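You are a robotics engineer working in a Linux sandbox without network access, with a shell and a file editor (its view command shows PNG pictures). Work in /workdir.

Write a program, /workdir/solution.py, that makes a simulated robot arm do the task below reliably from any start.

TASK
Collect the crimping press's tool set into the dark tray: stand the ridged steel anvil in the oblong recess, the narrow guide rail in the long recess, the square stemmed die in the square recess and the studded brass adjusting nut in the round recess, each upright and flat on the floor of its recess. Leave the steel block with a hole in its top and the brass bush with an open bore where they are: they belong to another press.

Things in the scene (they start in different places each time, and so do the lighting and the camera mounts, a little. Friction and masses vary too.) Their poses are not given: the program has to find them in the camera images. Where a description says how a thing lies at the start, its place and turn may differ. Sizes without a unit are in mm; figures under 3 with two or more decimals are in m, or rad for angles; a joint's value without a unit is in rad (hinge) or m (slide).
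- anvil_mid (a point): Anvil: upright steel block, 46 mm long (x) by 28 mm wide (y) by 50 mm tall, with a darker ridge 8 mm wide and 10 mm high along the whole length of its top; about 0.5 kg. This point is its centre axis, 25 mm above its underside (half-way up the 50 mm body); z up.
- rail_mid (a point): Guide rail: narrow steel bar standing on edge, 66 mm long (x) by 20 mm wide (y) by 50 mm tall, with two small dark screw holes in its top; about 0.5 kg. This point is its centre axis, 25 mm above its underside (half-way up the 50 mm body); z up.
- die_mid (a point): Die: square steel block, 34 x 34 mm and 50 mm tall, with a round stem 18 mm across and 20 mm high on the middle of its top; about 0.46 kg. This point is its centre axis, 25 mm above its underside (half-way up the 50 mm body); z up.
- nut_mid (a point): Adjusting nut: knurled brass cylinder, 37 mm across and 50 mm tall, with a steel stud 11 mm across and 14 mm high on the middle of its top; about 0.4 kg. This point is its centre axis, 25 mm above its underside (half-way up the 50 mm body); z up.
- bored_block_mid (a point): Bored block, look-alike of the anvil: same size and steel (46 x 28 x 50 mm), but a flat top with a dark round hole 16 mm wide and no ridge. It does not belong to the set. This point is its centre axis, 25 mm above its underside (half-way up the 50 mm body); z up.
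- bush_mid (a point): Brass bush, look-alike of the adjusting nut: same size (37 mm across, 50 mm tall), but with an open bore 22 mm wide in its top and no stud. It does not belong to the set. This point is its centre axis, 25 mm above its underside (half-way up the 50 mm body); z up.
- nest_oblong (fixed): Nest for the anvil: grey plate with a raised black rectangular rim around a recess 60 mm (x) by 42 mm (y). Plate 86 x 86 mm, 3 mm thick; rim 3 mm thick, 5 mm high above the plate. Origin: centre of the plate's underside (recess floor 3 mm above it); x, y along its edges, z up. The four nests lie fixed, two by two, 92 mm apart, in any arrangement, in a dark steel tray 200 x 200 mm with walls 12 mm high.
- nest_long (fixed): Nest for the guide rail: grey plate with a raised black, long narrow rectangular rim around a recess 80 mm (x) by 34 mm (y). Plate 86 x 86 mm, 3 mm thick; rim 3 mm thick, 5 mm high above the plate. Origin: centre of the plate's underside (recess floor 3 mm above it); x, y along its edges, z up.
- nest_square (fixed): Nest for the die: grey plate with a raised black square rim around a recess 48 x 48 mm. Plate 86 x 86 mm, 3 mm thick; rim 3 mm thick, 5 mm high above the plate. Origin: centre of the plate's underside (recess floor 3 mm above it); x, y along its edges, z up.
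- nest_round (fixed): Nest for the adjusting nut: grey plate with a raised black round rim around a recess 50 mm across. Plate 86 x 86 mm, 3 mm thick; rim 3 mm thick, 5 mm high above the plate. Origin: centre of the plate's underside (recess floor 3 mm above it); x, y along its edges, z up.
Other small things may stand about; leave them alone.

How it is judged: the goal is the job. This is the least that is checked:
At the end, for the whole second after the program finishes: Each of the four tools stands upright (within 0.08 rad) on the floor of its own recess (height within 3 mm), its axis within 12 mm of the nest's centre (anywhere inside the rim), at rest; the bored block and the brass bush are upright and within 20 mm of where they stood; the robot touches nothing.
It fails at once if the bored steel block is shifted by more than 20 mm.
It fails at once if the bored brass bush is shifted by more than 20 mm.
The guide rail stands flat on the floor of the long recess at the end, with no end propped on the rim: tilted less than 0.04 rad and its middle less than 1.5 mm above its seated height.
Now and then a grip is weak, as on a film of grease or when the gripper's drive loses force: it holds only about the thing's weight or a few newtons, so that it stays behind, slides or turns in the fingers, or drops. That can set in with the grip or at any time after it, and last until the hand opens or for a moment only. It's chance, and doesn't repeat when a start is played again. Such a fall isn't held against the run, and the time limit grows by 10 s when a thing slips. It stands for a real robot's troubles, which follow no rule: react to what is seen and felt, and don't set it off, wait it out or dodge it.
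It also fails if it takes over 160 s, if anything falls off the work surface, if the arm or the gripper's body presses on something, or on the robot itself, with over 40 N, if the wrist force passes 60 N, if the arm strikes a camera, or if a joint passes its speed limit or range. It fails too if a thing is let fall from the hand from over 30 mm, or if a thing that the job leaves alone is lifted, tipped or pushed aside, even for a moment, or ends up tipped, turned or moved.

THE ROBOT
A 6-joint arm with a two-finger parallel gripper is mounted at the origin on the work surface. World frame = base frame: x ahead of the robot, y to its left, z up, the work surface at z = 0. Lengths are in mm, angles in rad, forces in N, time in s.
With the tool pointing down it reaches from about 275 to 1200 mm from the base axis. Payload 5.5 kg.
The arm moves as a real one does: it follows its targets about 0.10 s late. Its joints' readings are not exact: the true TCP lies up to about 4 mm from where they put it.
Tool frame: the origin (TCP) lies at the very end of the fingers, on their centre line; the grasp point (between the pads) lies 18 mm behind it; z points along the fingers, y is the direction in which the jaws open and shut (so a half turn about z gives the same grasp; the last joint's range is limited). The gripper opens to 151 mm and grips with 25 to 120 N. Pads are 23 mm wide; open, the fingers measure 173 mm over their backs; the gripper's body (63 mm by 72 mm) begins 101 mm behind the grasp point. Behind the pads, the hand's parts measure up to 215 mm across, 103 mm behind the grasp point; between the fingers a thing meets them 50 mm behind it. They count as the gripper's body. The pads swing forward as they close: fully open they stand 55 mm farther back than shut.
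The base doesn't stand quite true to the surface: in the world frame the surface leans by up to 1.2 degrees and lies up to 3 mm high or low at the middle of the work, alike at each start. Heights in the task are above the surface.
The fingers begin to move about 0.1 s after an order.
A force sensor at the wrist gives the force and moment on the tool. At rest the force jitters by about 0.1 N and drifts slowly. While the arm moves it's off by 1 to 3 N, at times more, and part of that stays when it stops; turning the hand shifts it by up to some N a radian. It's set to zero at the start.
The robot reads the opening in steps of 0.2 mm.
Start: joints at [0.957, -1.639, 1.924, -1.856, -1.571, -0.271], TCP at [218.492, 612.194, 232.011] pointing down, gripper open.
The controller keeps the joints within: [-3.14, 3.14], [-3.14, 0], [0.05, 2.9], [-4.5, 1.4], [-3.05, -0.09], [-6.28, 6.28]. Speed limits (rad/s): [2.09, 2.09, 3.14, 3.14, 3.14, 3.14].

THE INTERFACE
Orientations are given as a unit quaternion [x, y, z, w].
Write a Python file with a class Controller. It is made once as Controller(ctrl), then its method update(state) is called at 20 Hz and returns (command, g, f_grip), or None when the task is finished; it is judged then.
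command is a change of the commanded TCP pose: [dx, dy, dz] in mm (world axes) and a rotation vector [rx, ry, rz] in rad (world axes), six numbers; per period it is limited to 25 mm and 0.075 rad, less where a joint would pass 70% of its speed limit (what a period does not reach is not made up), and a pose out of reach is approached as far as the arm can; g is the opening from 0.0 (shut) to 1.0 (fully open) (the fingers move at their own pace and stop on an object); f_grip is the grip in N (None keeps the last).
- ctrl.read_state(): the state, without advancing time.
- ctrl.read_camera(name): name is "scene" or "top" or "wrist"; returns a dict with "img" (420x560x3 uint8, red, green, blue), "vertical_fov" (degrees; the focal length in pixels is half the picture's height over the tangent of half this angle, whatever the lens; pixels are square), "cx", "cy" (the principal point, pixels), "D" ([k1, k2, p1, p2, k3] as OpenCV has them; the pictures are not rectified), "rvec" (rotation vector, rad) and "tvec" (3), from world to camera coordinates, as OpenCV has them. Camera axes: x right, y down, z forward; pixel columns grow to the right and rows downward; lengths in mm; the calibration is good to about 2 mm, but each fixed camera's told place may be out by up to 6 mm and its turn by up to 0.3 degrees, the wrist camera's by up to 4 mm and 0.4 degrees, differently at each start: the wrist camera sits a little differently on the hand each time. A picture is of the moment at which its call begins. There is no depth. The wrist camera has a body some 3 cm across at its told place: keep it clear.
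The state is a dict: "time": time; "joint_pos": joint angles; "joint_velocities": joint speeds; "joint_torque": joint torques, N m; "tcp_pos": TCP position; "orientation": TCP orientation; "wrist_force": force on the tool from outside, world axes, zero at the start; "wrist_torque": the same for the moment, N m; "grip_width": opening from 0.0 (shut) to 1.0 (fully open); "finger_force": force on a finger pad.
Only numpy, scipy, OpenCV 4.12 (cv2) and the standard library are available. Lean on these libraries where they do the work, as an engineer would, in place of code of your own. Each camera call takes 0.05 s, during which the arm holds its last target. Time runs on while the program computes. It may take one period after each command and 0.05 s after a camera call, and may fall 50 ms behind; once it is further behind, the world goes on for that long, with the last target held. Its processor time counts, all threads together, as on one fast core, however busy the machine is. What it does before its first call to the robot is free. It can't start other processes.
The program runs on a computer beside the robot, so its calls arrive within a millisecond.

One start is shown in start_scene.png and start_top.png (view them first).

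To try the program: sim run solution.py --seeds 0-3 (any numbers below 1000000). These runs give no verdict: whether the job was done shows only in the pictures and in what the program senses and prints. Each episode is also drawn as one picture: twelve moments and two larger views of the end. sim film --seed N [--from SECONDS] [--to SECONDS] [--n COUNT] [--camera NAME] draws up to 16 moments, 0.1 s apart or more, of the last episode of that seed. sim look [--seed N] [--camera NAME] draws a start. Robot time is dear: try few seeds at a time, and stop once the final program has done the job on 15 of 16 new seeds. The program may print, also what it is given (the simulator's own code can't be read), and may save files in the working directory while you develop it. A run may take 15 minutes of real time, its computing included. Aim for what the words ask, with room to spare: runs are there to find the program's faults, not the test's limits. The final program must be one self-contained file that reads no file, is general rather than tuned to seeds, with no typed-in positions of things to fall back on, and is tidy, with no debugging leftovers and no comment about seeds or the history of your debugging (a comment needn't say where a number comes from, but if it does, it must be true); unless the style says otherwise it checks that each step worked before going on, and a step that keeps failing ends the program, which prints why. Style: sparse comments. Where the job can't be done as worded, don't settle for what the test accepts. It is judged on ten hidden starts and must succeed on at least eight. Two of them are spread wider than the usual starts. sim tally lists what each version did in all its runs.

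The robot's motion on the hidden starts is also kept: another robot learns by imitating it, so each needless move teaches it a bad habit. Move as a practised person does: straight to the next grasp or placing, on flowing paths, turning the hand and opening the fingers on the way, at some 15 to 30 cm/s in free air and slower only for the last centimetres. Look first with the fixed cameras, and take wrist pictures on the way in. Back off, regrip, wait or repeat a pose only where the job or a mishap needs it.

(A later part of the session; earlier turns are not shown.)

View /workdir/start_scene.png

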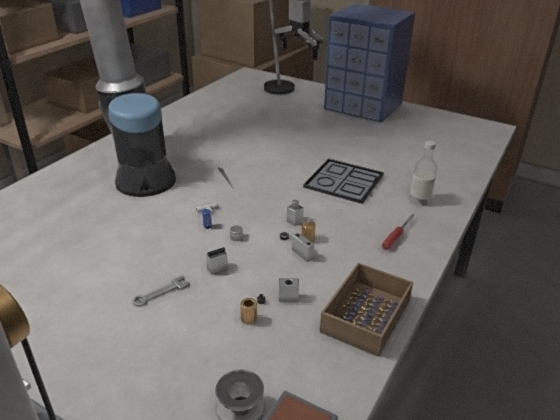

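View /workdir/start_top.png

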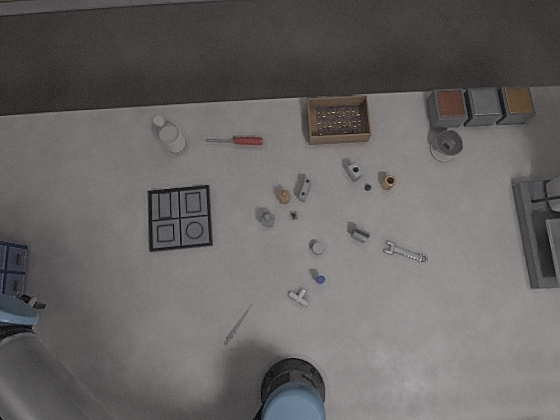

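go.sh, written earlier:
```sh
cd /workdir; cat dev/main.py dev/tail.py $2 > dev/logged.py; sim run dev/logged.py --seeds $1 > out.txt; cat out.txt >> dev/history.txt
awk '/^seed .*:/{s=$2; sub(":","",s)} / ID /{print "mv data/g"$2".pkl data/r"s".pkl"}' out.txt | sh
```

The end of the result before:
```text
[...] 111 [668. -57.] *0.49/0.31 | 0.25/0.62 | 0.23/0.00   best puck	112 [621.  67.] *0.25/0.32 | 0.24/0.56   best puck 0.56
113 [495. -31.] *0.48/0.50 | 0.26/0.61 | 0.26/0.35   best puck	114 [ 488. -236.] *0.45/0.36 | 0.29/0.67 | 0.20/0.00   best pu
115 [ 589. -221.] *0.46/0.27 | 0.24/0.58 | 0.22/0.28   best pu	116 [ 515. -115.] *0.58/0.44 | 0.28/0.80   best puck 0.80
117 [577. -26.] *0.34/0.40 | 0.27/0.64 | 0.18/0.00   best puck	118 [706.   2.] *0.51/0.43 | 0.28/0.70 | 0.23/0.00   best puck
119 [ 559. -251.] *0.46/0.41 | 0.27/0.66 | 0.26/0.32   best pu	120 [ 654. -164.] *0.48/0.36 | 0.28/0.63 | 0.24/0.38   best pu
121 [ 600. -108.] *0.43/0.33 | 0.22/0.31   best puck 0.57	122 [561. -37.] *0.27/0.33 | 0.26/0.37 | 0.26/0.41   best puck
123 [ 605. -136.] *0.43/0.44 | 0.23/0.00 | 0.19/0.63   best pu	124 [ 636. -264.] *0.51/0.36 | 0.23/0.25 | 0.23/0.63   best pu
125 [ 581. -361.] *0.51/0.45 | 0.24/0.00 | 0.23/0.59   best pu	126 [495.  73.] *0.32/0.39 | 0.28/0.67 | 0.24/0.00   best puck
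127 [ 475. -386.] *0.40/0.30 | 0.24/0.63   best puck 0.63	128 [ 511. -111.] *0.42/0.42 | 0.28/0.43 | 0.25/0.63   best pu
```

```bash
cd /workdir && sh dev/go.sh 32,112,122,126 >/dev/null 2>&1; cat dev/go.sh; grep -vE " (tray|closed|held) |ID|drawn" out.txt | sed 's/np.float64//g;s/array//g;s/(forces.*limit)//' | cut -c1-190
```

```bash
cd /workdir && cat dev/main.py | sed -n 1,700p
```

```text
cd /workdir; cat dev/main.py dev/tail.py $2 > dev/logged.py; sim run dev/logged.py --seeds $1 > out.txt; cat out.txt >> dev/history.txt
awk '/^seed .*:/{s=$2; sub(":","",s)} / ID /{print "mv data/g"$2".pkl data/r"s".pkl"}' out.txt | sh
seed 32: ran (33.39 s, 1.64 s of it while the program computed)
  peaks : {'wrist_N': 11.74, 'joint_speed': 0.42}
  printed:
    1.99 plan nut 3.12 37 57 [  0.     0.   -10.19] 22.43
    4.94 sight nut 0.32 0.81 38.82 [  5.89 -11.82   0.  ] 0.00
    5.09 sight nut 0.72 1.00 14.77 [  4.64 -10.04   0.  ] 0.00
    8.94 landed -0.25 0.00
    9.39 seated 0.76 [1.32 0.88 0.  ] [0. 0. 0.]
    9.54 plan rail 2.89 20 40 [ 0.    0.   -8.63] 69.00
    11.64 sight rail 0.61 0.81 41.45 [-0.54  0.17  0.  ] 0.00
    15.09 landed 0.06 -0.13
    15.54 seated 0.76 [ 1.13 -0.75  0.  ] [0. 0. 0.]
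    15.64 plan die 2.82 34 54 [ 0.    0.   -9.84] 69.00
    17.59 sight die 0.50 1.00 35.16 [-1.38 -3.38  0.  ] -0.02
    22.44 landed 0.06 -0.10
    22.89 seated 0.67 [ 1.72 -0.64  0.  ] [0.   0.   0.02]
    22.94 plan anvil 4.32 28 48 [ 0.    0.   -9.25] 69.00
    26.34 sight anvil 0.51 0.96 29.22 [-0.62 -6.38  0.  ] 0.03
    31.19 landed 0.35 -0.07
    31.64 seated 0.72 [ 1.24 -0.43  0.  ] [0. 0. 0.]
    All four tools are seated.
seed 112: ran (27.85 s, 1.65 s of it while the program computed)
  peaks : {'wrist_N': 9.56, 'joint_speed': 0.38}
  printed:
    2.00 plan nut 2.80 37 57 [  0.    -0.   -10.19] 32.99
    4.00 sight nut 0.62 1.00 94.37 [ 2.04 -8.25  0.  ] 0.00
    7.40 landed -0.09 0.00
    7.85 seated 0.68 [ 0.16 -0.47  0.  ] [0.   0.   0.01]
    8.00 plan die 1.62 34 54 [ 0.    0.   -9.84] 69.00
    8.75 sight die 0.43 0.90 35.11 [-2.04  2.42  0.  ] -0.03
    11.70 landed 0.06 -0.04
    12.15 seated 0.64 [-0.19  0.14  0.  ] [0. 0. 0.]
    12.25 plan anvil 2.39 28 48 [ 0.    0.   -9.25] 13.97
    14.05 sight anvil 0.48 0.92 21.72 [2.75 0.75 0.  ] -0.03
    17.85 landed -0.09 -0.01
    18.30 seated 0.74 [-0.72  0.24  0.  ] [0. 0. 0.]
    18.35 plan rail 3.77 20 40 [ 0.    0.   -8.63] 69.00
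    21.20 sight rail 0.57 1.00 44.73 [ 0.25 -1.25  0.  ] -0.03
    25.70 landed 0.28 -0.06
    26.15 seated 0.66 [1.07 0.67 0.  ] [0. 0. 0.]
    All four tools are seated.
seed 122: ran (27.52 s, 2.33 s of it while the program computed)
  peaks : {'wrist_N': 10.96, 'joint_speed': 0.55}
  printed:
    2.67 plan nut 3.16 37 57 [  0.     0.   -10.19] 13.43
    5.47 sight nut 0.49 0.86 43.43 [8.25 0.25 0.  ] 0.00
    7.92 landed 0.08 0.00
    8.38 seated 0.74 [ 0.12 -2.07  0.  ] [0.   0.   0.01]
    8.53 plan die 1.23 34 54 [ 0.    0.   -9.84] 14.85
    9.43 sight die 0.45 0.93 17.91 [0.33 2.04 0.  ] 0.00
    12.57 landed -0.10 0.04
    13.03 seated 0.64 [ 0.35 -1.47  0.  ] [ 0.  0. -0.]
    13.12 plan rail 2.61 20 40 [ 0.    0.   -8.63] 69.00
    14.78 sight rail 0.66 0.79 48.16 [0.75 1.12 0.  ] 0.02
    18.48 landed 0.19 -0.01
    18.93 seated 0.71 [-0.52 -0.53  0.  ] [ 0.  0. -0.]
    18.98 plan anvil 3.10 28 48 [ 0.    0.   -9.25] 69.00
    21.23 sight anvil 0.58 1.00 35.15 [ 1.88 -1.62  0.  ] -0.03
    25.32 landed 0.34 0.09
    25.77 seated 0.75 [ 1.49 -0.48  0.  ] [0.   0.   0.02]
    All four tools are seated.
seed 126: ran (29.17 s, 1.23 s of it while the program computed)
  peaks : {'wrist_N': 13.55, 'joint_speed': 0.42}
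  printed:
    1.57 plan die 2.99 34 54 [ 0.    0.   -9.84] 64.22
    3.38 sight die 0.49 1.00 95.29 [0. 0. 0.] -0.04
    7.03 landed -0.09 0.00
    7.47 seated 0.61 [ 0.53 -1.21  0.  ] [0.   0.   0.03]
    7.62 plan anvil 2.46 28 48 [ 0.    0.   -9.25] 41.74
    8.88 sight anvil 0.49 0.97 38.80 [3.88 2.62 0.  ] 0.02
    12.43 landed -0.06 -0.04
    12.88 seated 0.73 [-0.62  1.22  0.  ] [ 0.    0.   -0.02]
    12.97 plan nut 2.27 37 57 [  0.     0.   -10.19] 69.00
    14.97 sight nut 0.65 1.00 35.24 [0.83 0.17 0.  ] 0.00
    17.0 s: the nut is not sitting right in the fingers.
    17.38 track 0.60 0.46 0.68 6.75 0.00
    20.07 landed -1.23 -0.07
    20.23 miss [-0.22 -0.1  -1.36] [ 0. -0. -0.]
    20.68 seated 0.70 [ 0.01 -0.68  0.  ] [0. 0. 0.]
    20.73 plan rail 3.87 20 33 [ 0.    0.   -8.63] 11.95
    22.48 sight rail 0.61 0.88 42.52 [ 0.38 -1.62  0.  ] -0.03
    27.07 landed -0.24 -0.07
    27.48 seated 0.80 [1.37 0.12 0.  ] [0. 0. 0.]
    All four tools are seated.
4 run
```

```text
"""Collects the crimping press's four tools into their nests.

Parts and tray are found by matching their shapes to the fixed cameras' pictures and refined with
the wrist camera on the way in. Poses are in the table frame (z = 0 on the surface), in mm.
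"""
import copy
from dataclasses import dataclass

import cv2
import numpy as np
from scipy import sparse
from scipy.cluster.hierarchy import fclusterdata
from scipy.optimize import linear_sum_assignment
from scipy.spatial import KDTree
from scipy.spatial.distance import cdist
from scipy.spatial.transform import Rotation

cv2.setNumThreads(1)

UP = np.array([0.0, 0.0, 1.0])
REACH = (280.0, 960.0)
TRAY = (200, 200)
NEST_FLOOR = 7.0
FULL_OPEN = 151.0
OPEN_TIPS = 56.5  # where the wrist camera sees the open fingertips, behind the TCP
LIGHT_GRIP, FIRM_GRIP = 27.0, 50.0
PERIOD = 0.05
SPEED, ACCEL = 270.0, 800.0
SPIN, SPIN_ACCEL = 1.15, 3.5
DESCENT_PACE = 0.7
CREEP = 11.0
ATTEMPTS = 6
EDGE_COS, EDGE_SIN, DARK, BRASS, TINT, SHADE = range(6)


class Failure(Exception):
    """The job cannot go on."""


class Mishap(Exception):
    """A step went wrong; the part has to be found and taken again."""


def turn(angles, axis=UP):
    return Rotation.from_rotvec(np.multiply.outer(angles, axis)).as_matrix()


def span(half, step):
    return np.linspace(-half, half, 2 * round(half / step) + 1)


def grid(xs, ys, zs=0.0):
    return np.stack(np.meshgrid(xs, ys, zs, indexing="ij"), -1).reshape(-1, 3).astype(float)


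def setback(opening):
    """How far the fingertips stand behind the TCP; they swing on 79.3 mm links."""
    return 79.3 - np.sqrt(79.3 ** 2 - (opening / 2) ** 2)


@dataclass
class Pose:
    rot: np.ndarray
    pos: np.ndarray

    def __call__(self, points):
        return points @ self.rot.T + self.pos

    def __matmul__(self, other):
        return Pose(self.rot @ other.rot, self(other.pos))

    def inv(self):
        return Pose(self.rot.T, -self.pos @ self.rot)

    def shifted(self, by):
        return Pose(self.rot, self.pos + by)


ORIGIN = Pose(np.eye(3), np.zeros(3))
# The surface in the base frame, measured by touching it with the fingertips.
TABLE = Pose(Rotation.from_rotvec([0.0128, 0.0072, 0.0]).as_matrix(), 6.35 * UP)


def outline(size, z, step=5.0):
    """Points and tangents round a rectangle (two sizes) or a circle (one)."""
    if len(size) == 1:
        frames = turn(np.linspace(0, 2 * np.pi, max(8, round(np.pi * size[0] / step)), endpoint=False))
        return frames[:, :, 0] * size[0] / 2 + z * UP, frames[:, :, 1]
    points, tangents = [], []
    for side, frame in enumerate(turn(np.arange(4) * np.pi / 2)):
        depth, length = size[side % 2], size[1 - side % 2]
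        n = max(2, round(length / step))
        points.append(grid(depth / 2, ((np.arange(n) + 0.5) / n - 0.5) * length, z) @ frame.T)
        tangents.append(np.tile(frame[:, 1], (n, 1)))
    return np.vstack(points), np.vstack(tangents)


def inside(size, points, margin=0.0):
    if len(size) == 1:
        return np.hypot(points[:, 0], points[:, 1]) <= size[0] / 2 + margin
    return (np.abs(points[:, :2]) <= np.array(size) / 2 + margin).all(1)


def blocked(solid, points, rays):
    """Which rays, cast from the points, pass through a box or cylinder."""
    size, low, high = solid
    slabs = [(2, low + 0.3, high - 0.3)]
    enter, leave = 0.0, 1.0
    if len(size) == 2:
        slabs += [(i, 0.3 - size[i] / 2, size[i] / 2 - 0.3) for i in (0, 1)]
    else:
        x, y, dx, dy = points[..., 0], points[..., 1], rays[..., 0], rays[..., 1]
        a, b = dx * dx + dy * dy + 1e-9, x * dx + y * dy
        root = np.sqrt(np.maximum(b * b - a * (x * x + y * y - (size[0] / 2 - 0.3) ** 2), 0))
        enter, leave = np.maximum((-b - root) / a, 0), (-b + root) / a
    for i, lo, hi in slabs:
        t0, t1 = ((bound - points[..., i]) / (rays[..., i] + 1e-9) for bound in (lo, hi))
        enter, leave = np.maximum(enter, np.minimum(t0, t1)), np.minimum(leave, np.maximum(t0, t1))
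    return enter < leave


class Part:
    """A box or cylinder with a boss or holes on top; its origin is the middle of the body."""

    def __init__(self, size, boss=None, holes=(), brass=False, dark_boss=False, half=25.0):
        self.size, self.half, self.round = size, half, len(size) == 1
        # Rounded edges and knurling make the parts look a little slimmer than they measure.
        self.solids = [(np.subtract(size, 2.0 if self.round else 1.0), -half, half)]
        if boss:
            self.solids.append((np.subtract(boss[0], 0.8), half, half + boss[1]))
        self.period = np.pi / 12 if self.round else np.pi / 2 if size[0] == size[1] else np.pi

        edges, self.flanks, hull = [], [], []
        for section, low, high in self.solids:
            levels = np.arange(low + 2.5, high, 5.0)
            edges += [outline(section, low), outline(section, high)]
            hull += [outline(section, z, 4.0)[0] for z in np.linspace(low, high, 4)]
            if len(section) == 2:
                posts = grid([-0.5, 0.5], [-0.5, 0.5], levels) * [*section, 1]
                edges.append((posts, np.tile(UP, (len(posts), 1))))
                hull.append(posts)
            else:
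                self.flanks += list(grid([-section[0] / 2, section[0] / 2], 0, levels))
        self.flanks, self.hull = np.reshape(self.flanks, (-1, 3)), np.vstack(hull)

        face = grid(span(33, 3), span(18, 3), half)
        plain, dark = inside(size, face, -2), np.zeros(len(face), bool)
        for x, bore in holes:
            points, tangents = outline((bore,), half)
            edges.append((points + [x, 0, 0], tangents))
            dark |= inside((bore,), face - [x, 0, 0], -1.5)
            plain &= ~inside((bore,), face - [x, 0, 0], 2)
        if boss:
            plain &= ~inside(boss[0], face, 2)
        if dark_boss:
            dark = inside(boss[0], face, -1)
            face[dark, 2] += boss[1]
        light, skin = face[plain][::3], np.vstack([outline(size, z * half, 14.0)[0] for z in (-0.7, 0.7)])
        if boss and not dark_boss:
            light = outline(np.divide(boss[0], 2), half + boss[1])[0]
            edges.append(outline(self.solids[1][0], half + boss[1], 3.0))
        self.points, self.tangents = (np.vstack(column) for column in zip(*edges))
        self.patches = [(light, DARK, -0.3)]
        if brass:
            self.patches.append((np.vstack([skin, face[plain][::6]]), BRASS, 0.4))
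        else:
            self.patches += [(skin, TINT, -0.3), (light, TINT, -0.3)]
        if dark.any():
            self.patches.append((face[dark][::1 + dark.sum() // 20], DARK, 0.1 if dark_boss else 0.25))
        self.bias = -0.3 * brass

    def template(self, view, rots, pos):
        """Pixels, cues and weights that add up to the score of each orientation."""
        n = len(rots)
        eye = ((view.eye - pos) @ rots)[:, 0]
        across = np.cross(UP, eye)
        across /= np.linalg.norm(across, axis=1, keepdims=True)
        flanks = across[:, None] * self.flanks[:, :1] + self.flanks[:, 2:] * UP
        groups = [self.points, flanks] + [patch[0] for patch in self.patches]
        points = np.concatenate([np.broadcast_to(g, (n, *g.shape[-2:])) for g in groups], 1)
        placed = points @ rots.transpose(0, 2, 1) + pos
        pixels = view.project(placed)
        seen, rays = np.ones(points.shape[:2], bool), eye[:, None] - points
        for solid in self.solids:
            seen &= ~blocked(solid, points, rays)
        shown = seen & view.shows(pixels)

        def share(cut, size=1.0):
            weight = shown[:, cut] * size
            return weight / np.maximum(weight.sum(1), 0.7 * (seen[:, cut] * size).sum(1) + 1e-6)[:, None]

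        tangents = np.vstack([self.tangents, np.tile(UP, (len(self.flanks), 1))])
        cut = slice(0, len(tangents))
        along = view.project(placed[:, cut] + tangents @ rots.transpose(0, 2, 1)) - pixels[:, cut]
        double = 2 * np.arctan2(along[..., 1], along[..., 0])
        weight = share(cut, np.hypot(along[..., 0], along[..., 1]))
        terms = [(pixels[:, cut], EDGE_COS, -weight * np.cos(double)),
                 (pixels[:, cut], EDGE_SIN, -weight * np.sin(double))]
        for patch, cue, gain in self.patches:
            cut = slice(cut.stop, cut.stop + len(patch))
            terms.append((pixels[:, cut], cue, gain * share(cut)))
        return terms


class Pattern:
    """Pairs of points of which the first should look darker than the second."""
    bias = 0.0

    def __init__(self, pairs):
        self.dark, self.light = (np.vstack(column) for column in zip(*pairs))

    def template(self, view, rots, pos):
        dark, light = (view.project(p @ rots.transpose(0, 2, 1) + pos) for p in (self.dark, self.light))
        shown = view.shows(dark) & view.shows(light)
        weight = shown / np.maximum(shown.sum(1, keepdims=True), 0.25 * len(self.dark))
        return [(dark, SHADE, -weight), (light, SHADE, weight)]


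def band(size, z, gap, z_beside, pose=ORIGIN):
    """Pattern pairs for a dark band with lighter ground on either side."""
    points, tangents = outline(size, z, 7.0)
    return [(pose(points), pose(points + side * np.cross(tangents, UP) + (z_beside - z) * UP))
            for side in (-gap, gap)]


def rim(name, pose):
    return band([s + 3 for s in RECESSES[name]], 3.0, 4.5, 2.0, pose)


def tray_frame():
    pairs = band((195, 195), 9.0, 9.0, NEST_FLOOR)
    for frame in turn(np.array([0, np.pi / 2])):
        seam = grid(span(84, 7), 0, NEST_FLOOR) @ frame.T
        pairs += [(seam, seam + side * frame[:, 1]) for side in (-5.5, 5.5)]
    return pairs


def tray_lines(tray, nests):
    """Points and tangents along the tray's walls, seams and rims."""
    loops = [(tray, (198, 198), 2), (tray, (197, 197), 12)]
    for name, nest in nests.items():
        loops += [(tray @ nest, (88, 88), 0), (tray @ nest, np.add(RECESSES[name], 3), 3)]
    lines = [(pose, *outline(size, z, 3.0)) for pose, size, z in loops]
    return np.vstack([pose(p) for pose, p, _ in lines]), np.vstack([t @ pose.rot.T for pose, _, t in lines])


def tray_detail(nests):
    """The borders of the plates and rims, as they look from close by."""
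    pairs = []
    for name, nest in nests.items():
        inner = np.array(RECESSES[name])
        for size, z, side in (((86, 86), 0, 1.1), (inner, 5, 1.1), (inner + 6, 5, -1.1)):
            points, tangents = outline(size, z, 8.0)
            out = side * np.cross(tangents, UP)
            pairs.append((nest(points + out), nest(points - out)))
    return Pattern(pairs)


PARTS = {
    "anvil": Part((46, 28), boss=((46, 8), 10), dark_boss=True),
    "rail": Part((66, 20), holes=((-22, 12), (22, 12))),
    "die": Part((34, 34), boss=((18,), 20)),
    "nut": Part((37,), boss=((11,), 14), brass=True),
    "bored block": Part((46, 28), holes=((0, 16),)),
    "bush": Part((37,), holes=((0, 22),), brass=True),
}
PUCK = Part((34,), half=16.0)  # stands in for grey clutter, which colour cannot tell from shadow
RECESSES = {"anvil": (60, 42), "rail": (80, 34), "die": (48, 48), "nut": (50,)}


class View:
    """A calibrated picture, reduced to the cues that templates are scored on."""

    def __init__(self, shot, mount=None, hidden=(), spread=0.7):
        image = shot["img"]
        self.rows, self.cols = image.shape[:2]
        self.focal = self.rows / 2 / np.tan(np.radians(shot["vertical_fov"]) / 2)
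        self.centre = np.array([shot["cx"], shot["cy"]])
        self.hand, self.smear = None, 0.0
        self.lens = np.asarray(shot["D"], float)
        self.camera = Pose(Rotation.from_rotvec(shot["rvec"]).as_matrix(), np.asarray(shot["tvec"])) @ TABLE
        if mount:
            self.camera = mount @ self.camera
        self.clear = np.ones(image.shape[:2], np.uint8)
        self.hide(hidden)

        to_log = np.log(np.arange(256, dtype=np.float32) + 12)
        log = cv2.GaussianBlur(cv2.LUT(image, to_log), (0, 0), 0.7)
        sample = image[::8, ::8][self.clear[::8, ::8] > 0]
        surface = np.float32(np.log(np.percentile(sample, 80, axis=0) + 12))
        if mount:
            ratio = cv2.subtract(log, (*surface.tolist(), 0))
        else:
            bare = cv2.LUT(cv2.medianBlur(np.ascontiguousarray(image[1::4, 1::4]), 19), to_log)
            level = np.maximum((bare - surface).mean(2, keepdims=True), -0.35)
            bare = np.clip(bare, surface + level - 0.04, surface + level + 0.04)
            ratio = log - cv2.resize(bare, (self.cols, self.rows))
        mixing = np.float32([[1 / 3, 1 / 3, 1 / 3], [1, 0, -1]])
        self.shade, self.warmth = cv2.split(cv2.transform(ratio, mixing))
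        self.warmth = cv2.GaussianBlur(self.warmth, (0, 0), 0.8)

        cos = sin = energy = 0
        for plane, gain in ((self.shade, 1 / 8), (self.warmth, 1 / 16)):
            gx, gy = (cv2.Sobel(plane, -1, *order, scale=gain) for order in ((1, 0), (0, 1)))
            cos, sin, energy = cos + gx * gx - gy * gy, sin + 2 * gx * gy, energy + gx * gx + gy * gy
        scale = self.clear / (0.5 * energy + 0.5 * cv2.blur(energy, (5, 5)) + 0.02 ** 2)
        # From close by, steel mirrors the dark hand, so darkness does not mark holes there.
        dark = np.zeros_like(self.shade) if mount else np.clip((-0.5 - self.shade) / 0.5, 0, 1)
        brass = np.clip((self.warmth - 0.12) / 0.2, 0, 1)
        self.cues = np.stack([
            cv2.GaussianBlur(cos * scale, (0, 0), spread), cv2.GaussianBlur(sin * scale, (0, 0), spread),
            dark, brass, brass + np.clip((-0.2 - self.warmth) / 0.2, 0, 1), np.maximum(self.shade, -1.1)]).ravel()

    @property
    def eye(self):
        return self.camera.inv().pos

    def hide(self, shapes):
        self.clear = self.clear & (1 - cv2.dilate(self.silhouette(shapes), np.ones((3, 3))))

    def discount(self, points, tangents, shapes):
        """Weakens the edges that run along known lines or lie on known shapes."""
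        pixels = self.project(points)
        along = self.project(points + tangents) - pixels
        angles = 2 * np.arctan2(along[:, 1], along[:, 0])
        radii = 4 * self.focal / self.camera(points)[:, 2]
        known = np.zeros((self.rows, self.cols, 2), np.float32)
        for pixel, radius, angle in zip(np.rint(pixels).astype(int).tolist(), radii, angles):
            cv2.circle(known, pixel, int(np.clip(radius + 1, 1, 20)), (-np.cos(angle), -np.sin(angle)), -1)
        edges = self.cues.reshape(-1, self.rows, self.cols)[:2]
        parallel = (edges[0] * known[..., 0] + edges[1] * known[..., 1]) / (np.hypot(*edges) + 1e-6)
        edges *= (1 - 0.8 * np.maximum(parallel, 0)) * (1 - 0.6 * self.silhouette(shapes))

    def silhouette(self, shapes):
        mask = np.zeros((self.rows, self.cols), np.uint8)
        for points in shapes:
            cv2.fillConvexPoly(mask, cv2.convexHull(np.int32(np.rint(self.project(points)))), 1)
        return mask

    def shift(self, by):
        """Moves the camera, and so all that it sees."""
        self.camera = self.camera.shifted(-self.camera.rot @ by)
< truncated lines 343-389 >
...urn float(scores[i, j]), pose


def best(fits):
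    return max(fits, key=lambda found: found[0], default=(-np.inf, None))


def tray_guesses(top):
    """Poses of tray-sized squares, at several thresholds because glare can lighten the walls."""
    disc = cv2.getStructuringElement(cv2.MORPH_ELLIPSE, (25, 25))
    for mask in [top.shade < level for level in (-0.6, -0.45, -0.3, -0.18)] + [unusual(top)]:
        mask = cv2.morphologyEx(np.uint8(mask), cv2.MORPH_CLOSE, np.ones((3, 3)))
        for contour in cv2.findContours(mask, cv2.RETR_LIST, cv2.CHAIN_APPROX_SIMPLE)[0]:
            if not 1500 < cv2.contourArea(contour) < 9000:
                continue
            blob = cv2.morphologyEx(cv2.drawContours(np.zeros_like(mask), [contour], 0, 1, -1), cv2.MORPH_OPEN, disc)
            if blob.any():
                middle, sides, angle = cv2.minAreaRect(np.float32(top.locate(cv2.findNonZero(blob), 8.0)[:, :2]))
                if 170 < min(sides) and max(sides) < 235:
                    yield Pose(turn(np.radians(angle)), np.array([*middle, 0.0]))


def find_tray(top):
    """The tray's pose and, in its frame, the middle of the floor of each tool's recess."""
    frame, stages = Pattern(tray_frame()), [(14, 2, 0.12, 0.02), (3, 1, 0.02, 0.005)]
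    score, tray = best(fit([top], frame, guess, stages) for guess in tray_guesses(top))
    DEBUG["tray"] = score
    if score < 0.08:
        raise Failure("the tray is not in view")

    cells = grid([-46, 46], [-46, 46], NEST_FLOOR)
    ways = turn(np.array([0, np.pi / 2]))
    scores = np.array([[[fit([top], Pattern(rim(name, Pose(way, cell))), tray, [(2, 2, 0, 1)])[0]
                         for way in ways] for cell in cells] for name in RECESSES])
    chosen = linear_sum_assignment(scores.max(2), maximize=True)[1]
    return tray, {name: Pose(ways[scores[i, j].argmax()], cells[j])
                  for (i, name), j in zip(enumerate(RECESSES), chosen)}


def unusual(view):
    """Pixels that differ from the bare surface, shadows included."""
    detail = view.shade - cv2.blur(view.shade, (5, 5))
    mask = np.uint8((np.abs(view.shade) > 0.1) | (np.abs(view.warmth) > 0.15) | (np.abs(detail) > 0.04))
    return cv2.morphologyEx(mask, cv2.MORPH_CLOSE, np.ones((5, 5)))


def vivid(view):
    """Pixels too dark or too colourful to be shadow."""
    mask = np.uint8((view.shade < -0.8) | (np.abs(view.warmth) > np.where(view.shade < -0.3, 0.15, 0.22)))
    return cv2.morphologyEx(mask, cv2.MORPH_CLOSE, np.ones((5, 5)))


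def work_area(step):
    places = grid(np.arange(150, REACH[1], step), span(700, step))
    radius = np.hypot(places[:, 0], places[:, 1])
    return places[(radius > REACH[0]) & (radius < REACH[1])]


def tiles(places, width):
    keys = np.floor(places[:, :2] / width) @ [1, 1000]
    return [places[keys == key] for key in np.unique(keys)]


def peaks(places, scores, count, spacing):
    scores, found = scores.copy(), []
    while len(found) < count and np.isfinite(scores).any():
        found.append(scores.argmax())
        scores[np.linalg.norm(places - places[found[-1]], axis=1) < spacing] = -np.inf
    return found


def sweep(views, model, rots, groups, height):
    return np.hstack([sum(view.score(model, rots, group + height * UP) for view in views)
                      for group in groups]) / len(views)


def busy(view, places):
    """The places where something stands out from the surface."""
    pixels = view.project(places + 22 * UP)
    share = cv2.blur(np.float32(unusual(view)), (9, 9))
    detail = cv2.blur(np.abs(view.shade - cv2.blur(view.shade, (5, 5))), (15, 15))
    return places[(view.sample(share, pixels) > 0.4) & (view.sample(detail, pixels) > 0.02)]


def align(top, scene, places):
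    """Shifts the scene picture until both cameras agree on where the brass parts are."""
    groups, offsets = tiles(places, 200), grid(span(24, 1.5), span(24, 1.5)) @ scene.camera.rot
    upright, scores = np.eye(3)[None], 0
    for model in (PARTS["nut"], PARTS["bush"]):
        place = np.vstack(groups)[sweep([top], model, upright, groups, 25).argmax()]
        pose = fit([top], model, Pose(upright[0], place + 25 * UP), [(3, 1, 0, 1)])[1]
        scores = scores + scene.score(model, upright, pose.pos + offsets)
    scene.shift(-offsets[scores.argmax()])


def find_parts(top, scene, tray):
    """Poses of the six upright parts, their next likeliest places, and poses of grey clutter."""
    places = busy(top, work_area(4.0))
    places = places[~inside(TRAY, tray.inv()(places), 8)]
    align(top, scene, places)
    groups = tiles(places, 200)
    places = np.vstack(groups)

    def candidates(model, count):
        yaws = turn(np.arange(0, model.period - 0.01, np.pi / 12))
        coarse = sweep([top, scene], model, yaws, groups, model.half)
        rots = yaws if model.round else turn(np.arange(0, model.period, 0.07))
        for k in peaks(places, coarse.max(0), count, 30):
            spots = places[k] + grid(span(6, 1.2), span(6, 1.2), model.half)
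            above, aside = (view.score(model, rots, spots) for view in (top, scene))
            scores = 0.5 * above + 0.15 * aside + 0.35 * aside.max(1, keepdims=True)
            i, j = np.unravel_index(scores.argmax(), scores.shape)
            yield scores[i, j], Pose(rots[i], spots[j])

    found = [list(candidates(model, 4)) for model in PARTS.values()] + [list(candidates(PUCK, 10))]
    rows = np.repeat(np.arange(len(found)), [len(fits) for fits in found])
    found = sum(found, [])
    sites = fclusterdata([pose.pos[:2] for _, pose in found], 30, "distance", method="complete")
    table, poses = np.zeros((len(PARTS) + 1, len(found) + 1)), {}
    for row, site, (score, pose) in zip(rows, sites, found):
        if score > table[row, site]:
            table[row, site], poses[row, site] = score, pose
    chosen = linear_sum_assignment(table[:-1] - 0.7 * np.maximum(table[-1] - table[:-1] - 0.1, 0), maximize=True)[1]
    DEBUG.update(table=table, n=len(places), g=len(groups), chosen=chosen)
    for i, name in enumerate(PARTS):
        if table[i, chosen[i]] < 0.18:
            raise Failure(f"the {name} is not in view")
    parts = {name: poses[i, chosen[i]] for i, name in enumerate(PARTS)}
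    taken = [pose.pos for pose in parts.values()]
    spare = [key for key in sorted(poses, key=lambda key: -table[key]) if cdist([poses[key].pos], taken).min() > 44]
    runners_up = {name: [poses[key].pos for key in spare if key[0] == i] for i, name in enumerate(PARTS)}
    return parts, runners_up, [poses[key] for key in spare if key[0] == len(PARTS) and table[key] > 0.35]


def find_clutter(top, scene, tray, parts, pucks):
    """Points on everything else, carved from both fixed views: (surely solid, perhaps shadow)."""
    known = [pose(PARTS[name].hull) for name, pose in parts.items()]
    known.append(tray(grid([-108, 108], [-108, 108], [-6, 20])))
    free_top, free_scene = (cv2.dilate(view.silhouette(known), np.ones((5, 5))) == 0 for view in (top, scene))

    def carve(above, aside, ceiling):
        above, aside = above & free_top, cv2.dilate(aside, np.ones((3, 3))) & free_scene
        column, points = work_area(4.0), []
        for z in np.arange(14, ceiling, 8.0):
            # Whatever shows from above is taken to be at least two layers high.
            for view, mask in [(top, above)] if z < 25 else [(top, above), (scene, aside)]:
                column = column[view.sample(mask, view.project(column + z * UP)) > 0]
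            points.append(column + z * UP)
        return np.vstack(points)

    solid = carve(vivid(top), vivid(scene) | (scene.shade < -0.45), 90)
    return np.vstack([solid] + [pose(PUCK.hull) for pose in pucks]), carve(unusual(top), unusual(scene), 280)


def hand_outline(hand, opening, holding):
    """Convex pieces of the hand that block the wrist camera's view."""
    gap, tip = opening / 2, -setback(opening)
    pad = grid([8 if holding else -12, 12.5], [gap, gap + 12], [tip + 1, tip - 40])
    link = np.vstack([grid([0, 12], [gap + 5, gap + 20], tip - 42), grid([0, 20], [gap + 6, gap + 33], tip - 62),
                      grid([-12, 16], [11, 50], -125), grid([-12, 16], 11, -112 if opening > 70 else -125)])
    body = grid([-32, 6], [-45, 45], [-123, -135])
    return [hand(piece * [1, side, 1]) for piece in (pad, link) for side in (-1, 1)] + [hand(body)]


def find_mount(shot, hand):
    """Correction to the wrist camera's told pose, from where it sees the fully open pads."""
    view, gap = View(shot, ORIGIN), FULL_OPEN / 2
    borders = [(grid(span(10, 1), gap), [0, -0.5, 0]),
               (grid(11.5, gap + np.r_[1:2.1:0.25, 6:9.1:0.5]), [0.5, 0, 0]),
               (grid(-11.5, gap, -np.arange(1, 7, 0.5)), [-0.4, -0.4, 0])]
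    pads = Pattern([((points - out) * [1, side, 1], (points + out) * [1, side, 1])
                    for points, out in borders for side in (-1, 1)])
    tips = hand @ ORIGIN.shifted(-OPEN_TIPS * UP)
    score, seen = best(fit([view], pads, tips @ ORIGIN.shifted(z * UP), [(9, 0.5, 0, 1), (1, 0.2, 0.012, 0.003)],
                           hand.rot) for z in span(5, 0.7))
    DEBUG["mount"] = score, tips.inv()(seen.pos)
    return view.camera @ seen @ tips.inv() @ view.camera.inv() if score > 0.15 else ORIGIN


def lean(rot):
    """Angle between a frame's z axis and straight up."""
    return np.arccos(np.clip(rot[2, 2], -1, 1))


def rotvec(start, end):
    return cv2.Rodrigues(end @ start.T)[0].ravel()


def rest_poses(part):
    """The ways a part can lie on the surface, at the origin."""
    rots = [np.eye(3), turn(np.pi / 2, [1, 0, 0])]
    if part.period == np.pi:
        rots.append(turn(np.pi / 2, [0, 1, 0]))
    if len(part.solids) == 1:
        rots.append(turn(np.pi, [1, 0, 0]))
    return [Pose(rot, -(part.hull @ rot[2]).min() * UP) for rot in rots]


def settle(views, part, pose):
    """Refines the whole pose of a dropped part, which may be propped on something."""
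    for angle, step in ((0.12, 2.0), (0.09, 1.5), (0.05, 1.0), (0.025, 0.6)):
        tries = grid(*[[-angle, 0, angle]] * 3)
        rots = Rotation.from_rotvec(tries).as_matrix() @ pose.rot
        places = pose.pos + step * grid(span(3, 1), span(3, 1), [-4, -2, 0, 2, 4])
        lowest = (rots[:, 2] @ part.hull.T).min(1)[:, None] + places[:, 2]
        scores = sum(view.score(part, rots, places) for view in views) / len(views)
        scores = scores - 0.02 * np.abs(lowest - np.clip(lowest, -1, 13))
        i, j = np.unravel_index(scores.argmax(), scores.shape)
        pose = Pose(rots[i], places[j])
    return float(scores[i, j]), pose


def find_dropped(views, part, around, others, tray):
    """The best match for a part that may stand or lie any way up."""
    places = around * [1, 1, 0] + grid(span(130, 3), span(130, 3))
    places = places[cdist(places[:, :2], np.array(others)[:, :2]).min(1) > 22]
    for view in views:
        share = cv2.blur(np.float32(unusual(view)), (15, 15))
        places = places[view.sample(1 - share, view.project(places + 20 * UP)) < 0.75]
    if not len(places):
        return best([])
    places[:, 2] = (NEST_FLOOR + 2) * inside(TRAY, tray.inv()(places))
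    groups, fits = tiles(places, 90), []
    places = np.vstack(groups)
    for rest in rest_poses(part):
        rots = turn(np.arange(0, 6.28 if lean(rest.rot) else part.period - 0.01, np.pi / 12)) @ rest.rot
        coarse = sweep(views, part, rots, groups, rest.pos[2])
        for k in peaks(places, coarse.max(0), 3, 8):
            i = coarse[:, k].argmax()
            for way in {i, (i + 12) % 24 if len(rots) == 24 else i}:
                score, pose = settle(views, part, Pose(rots[way], places[k] + rest.pos))
                taken = cdist([pose.pos], others).min() < 20
                fits.append((score - 0.01 * lean(pose.rot) - taken, pose))
    DEBUG["fits"] = fits
    score, pose = best(fits)
    if part.round and lean(pose.rot) > 0.6:
        pose.rot = Rotation.align_vectors([pose.rot[:, 2], UP], [UP, [1, 0, 0]], [np.inf, 1])[0].as_matrix()
    axis = np.abs(pose.rot[2]).argmax()
    flatten = Rotation.align_vectors(UP, pose.rot[:, axis] * np.sign(pose.rot[2, axis]))[0]
    if flatten.magnitude() < 0.1 and not inside(TRAY, tray.inv()(pose(part.hull))).any():
        pose.rot = flatten.as_matrix() @ pose.rot
        pose = fit(views, part, pose.shifted(-pose(part.hull)[:, 2].min() * UP), [(4, 0.5, 0.03, 0.015)])[1]
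    return score, pose


def clearance(hand, opening, points):
    """Least distance from the points to the fingers, the gripper's body and the camera."""
    local = hand.inv()(points)
    x, y, behind = np.abs(local[:, 0]), np.abs(local[:, 1]) - opening / 2, -local[:, 2] - setback(opening)
    least = np.linalg.norm(local - [85, -10, -223], axis=1).min(initial=99) - 30
    for half, inner, outer, front, back in ((12, -6, 11, -2, 38), (14, 0, 22, 38, 58),
                                            (22, 0, 32, 58, 130), (36, -opening, 20, 110, 290)):
        gaps = [np.maximum(x - half, 0), y - np.clip(y, inner, outer), behind - np.clip(behind, front, back)]
        least = min(least, np.sqrt(sum(gap * gap for gap in gaps).min(initial=1e4)))
    return least


def fingertips(opening):
    return grid([-12, 12], [-opening / 2 - 11, opening / 2 + 11])


def off_base(pos):
    """The nearest position that is not too close to the robot's base."""
    stretch = max(1, REACH[0] / np.hypot(*pos[:2]))
    return pos * [stretch, stretch, 1]


def reachable(hand):
    wrist = hand(-400 * UP)
    return lean(-hand.rot) < 1.0 and REACH[0] < np.hypot(*wrist[:2]) < 1120


@dataclass
class Stroke:
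    """A move with smooth ramps. Strokes that overlap in time add up to a flowing path."""
    start: float
    length: float
    ramp: float
    move: np.ndarray
    spin: np.ndarray

    @classmethod
    def timed(cls, start, move, spin=np.zeros(3), pace=1.0):
        distance, angle = np.linalg.norm(move), np.linalg.norm(spin)
        push = max(distance / ACCEL, angle / SPIN_ACCEL, 0.01) / pace
        cruise = max(distance / SPEED / pace, angle / SPIN / pace, np.sqrt(push))
        return cls(start, cruise + push / cruise, push / cruise, move, spin)

    @property
    def end(self):
        return self.start + self.length

    def done(self, time):
        def covered(t):
            u = np.clip(t, 0, self.ramp)
            return (u - self.ramp / np.pi * np.sin(np.pi * u / self.ramp)) / 2 + np.maximum(t - self.ramp, 0)

        cruise = self.length - self.ramp
        return (covered(time - self.start) - covered(time - self.start - cruise)) / cruise


class Arm:
    """Turns strokes into commands. Methods that take time are generators of commands."""

    def __init__(self, ctrl):
        self.ctrl, self.state = ctrl, ctrl.read_state()
        self.base = self.sent = self.hand
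        self.strokes, self.opening, self.force = [], FULL_OPEN, LIGHT_GRIP

    @property
    def hand(self):
        rot = Rotation.from_quat(self.state["orientation"]).as_matrix()
```

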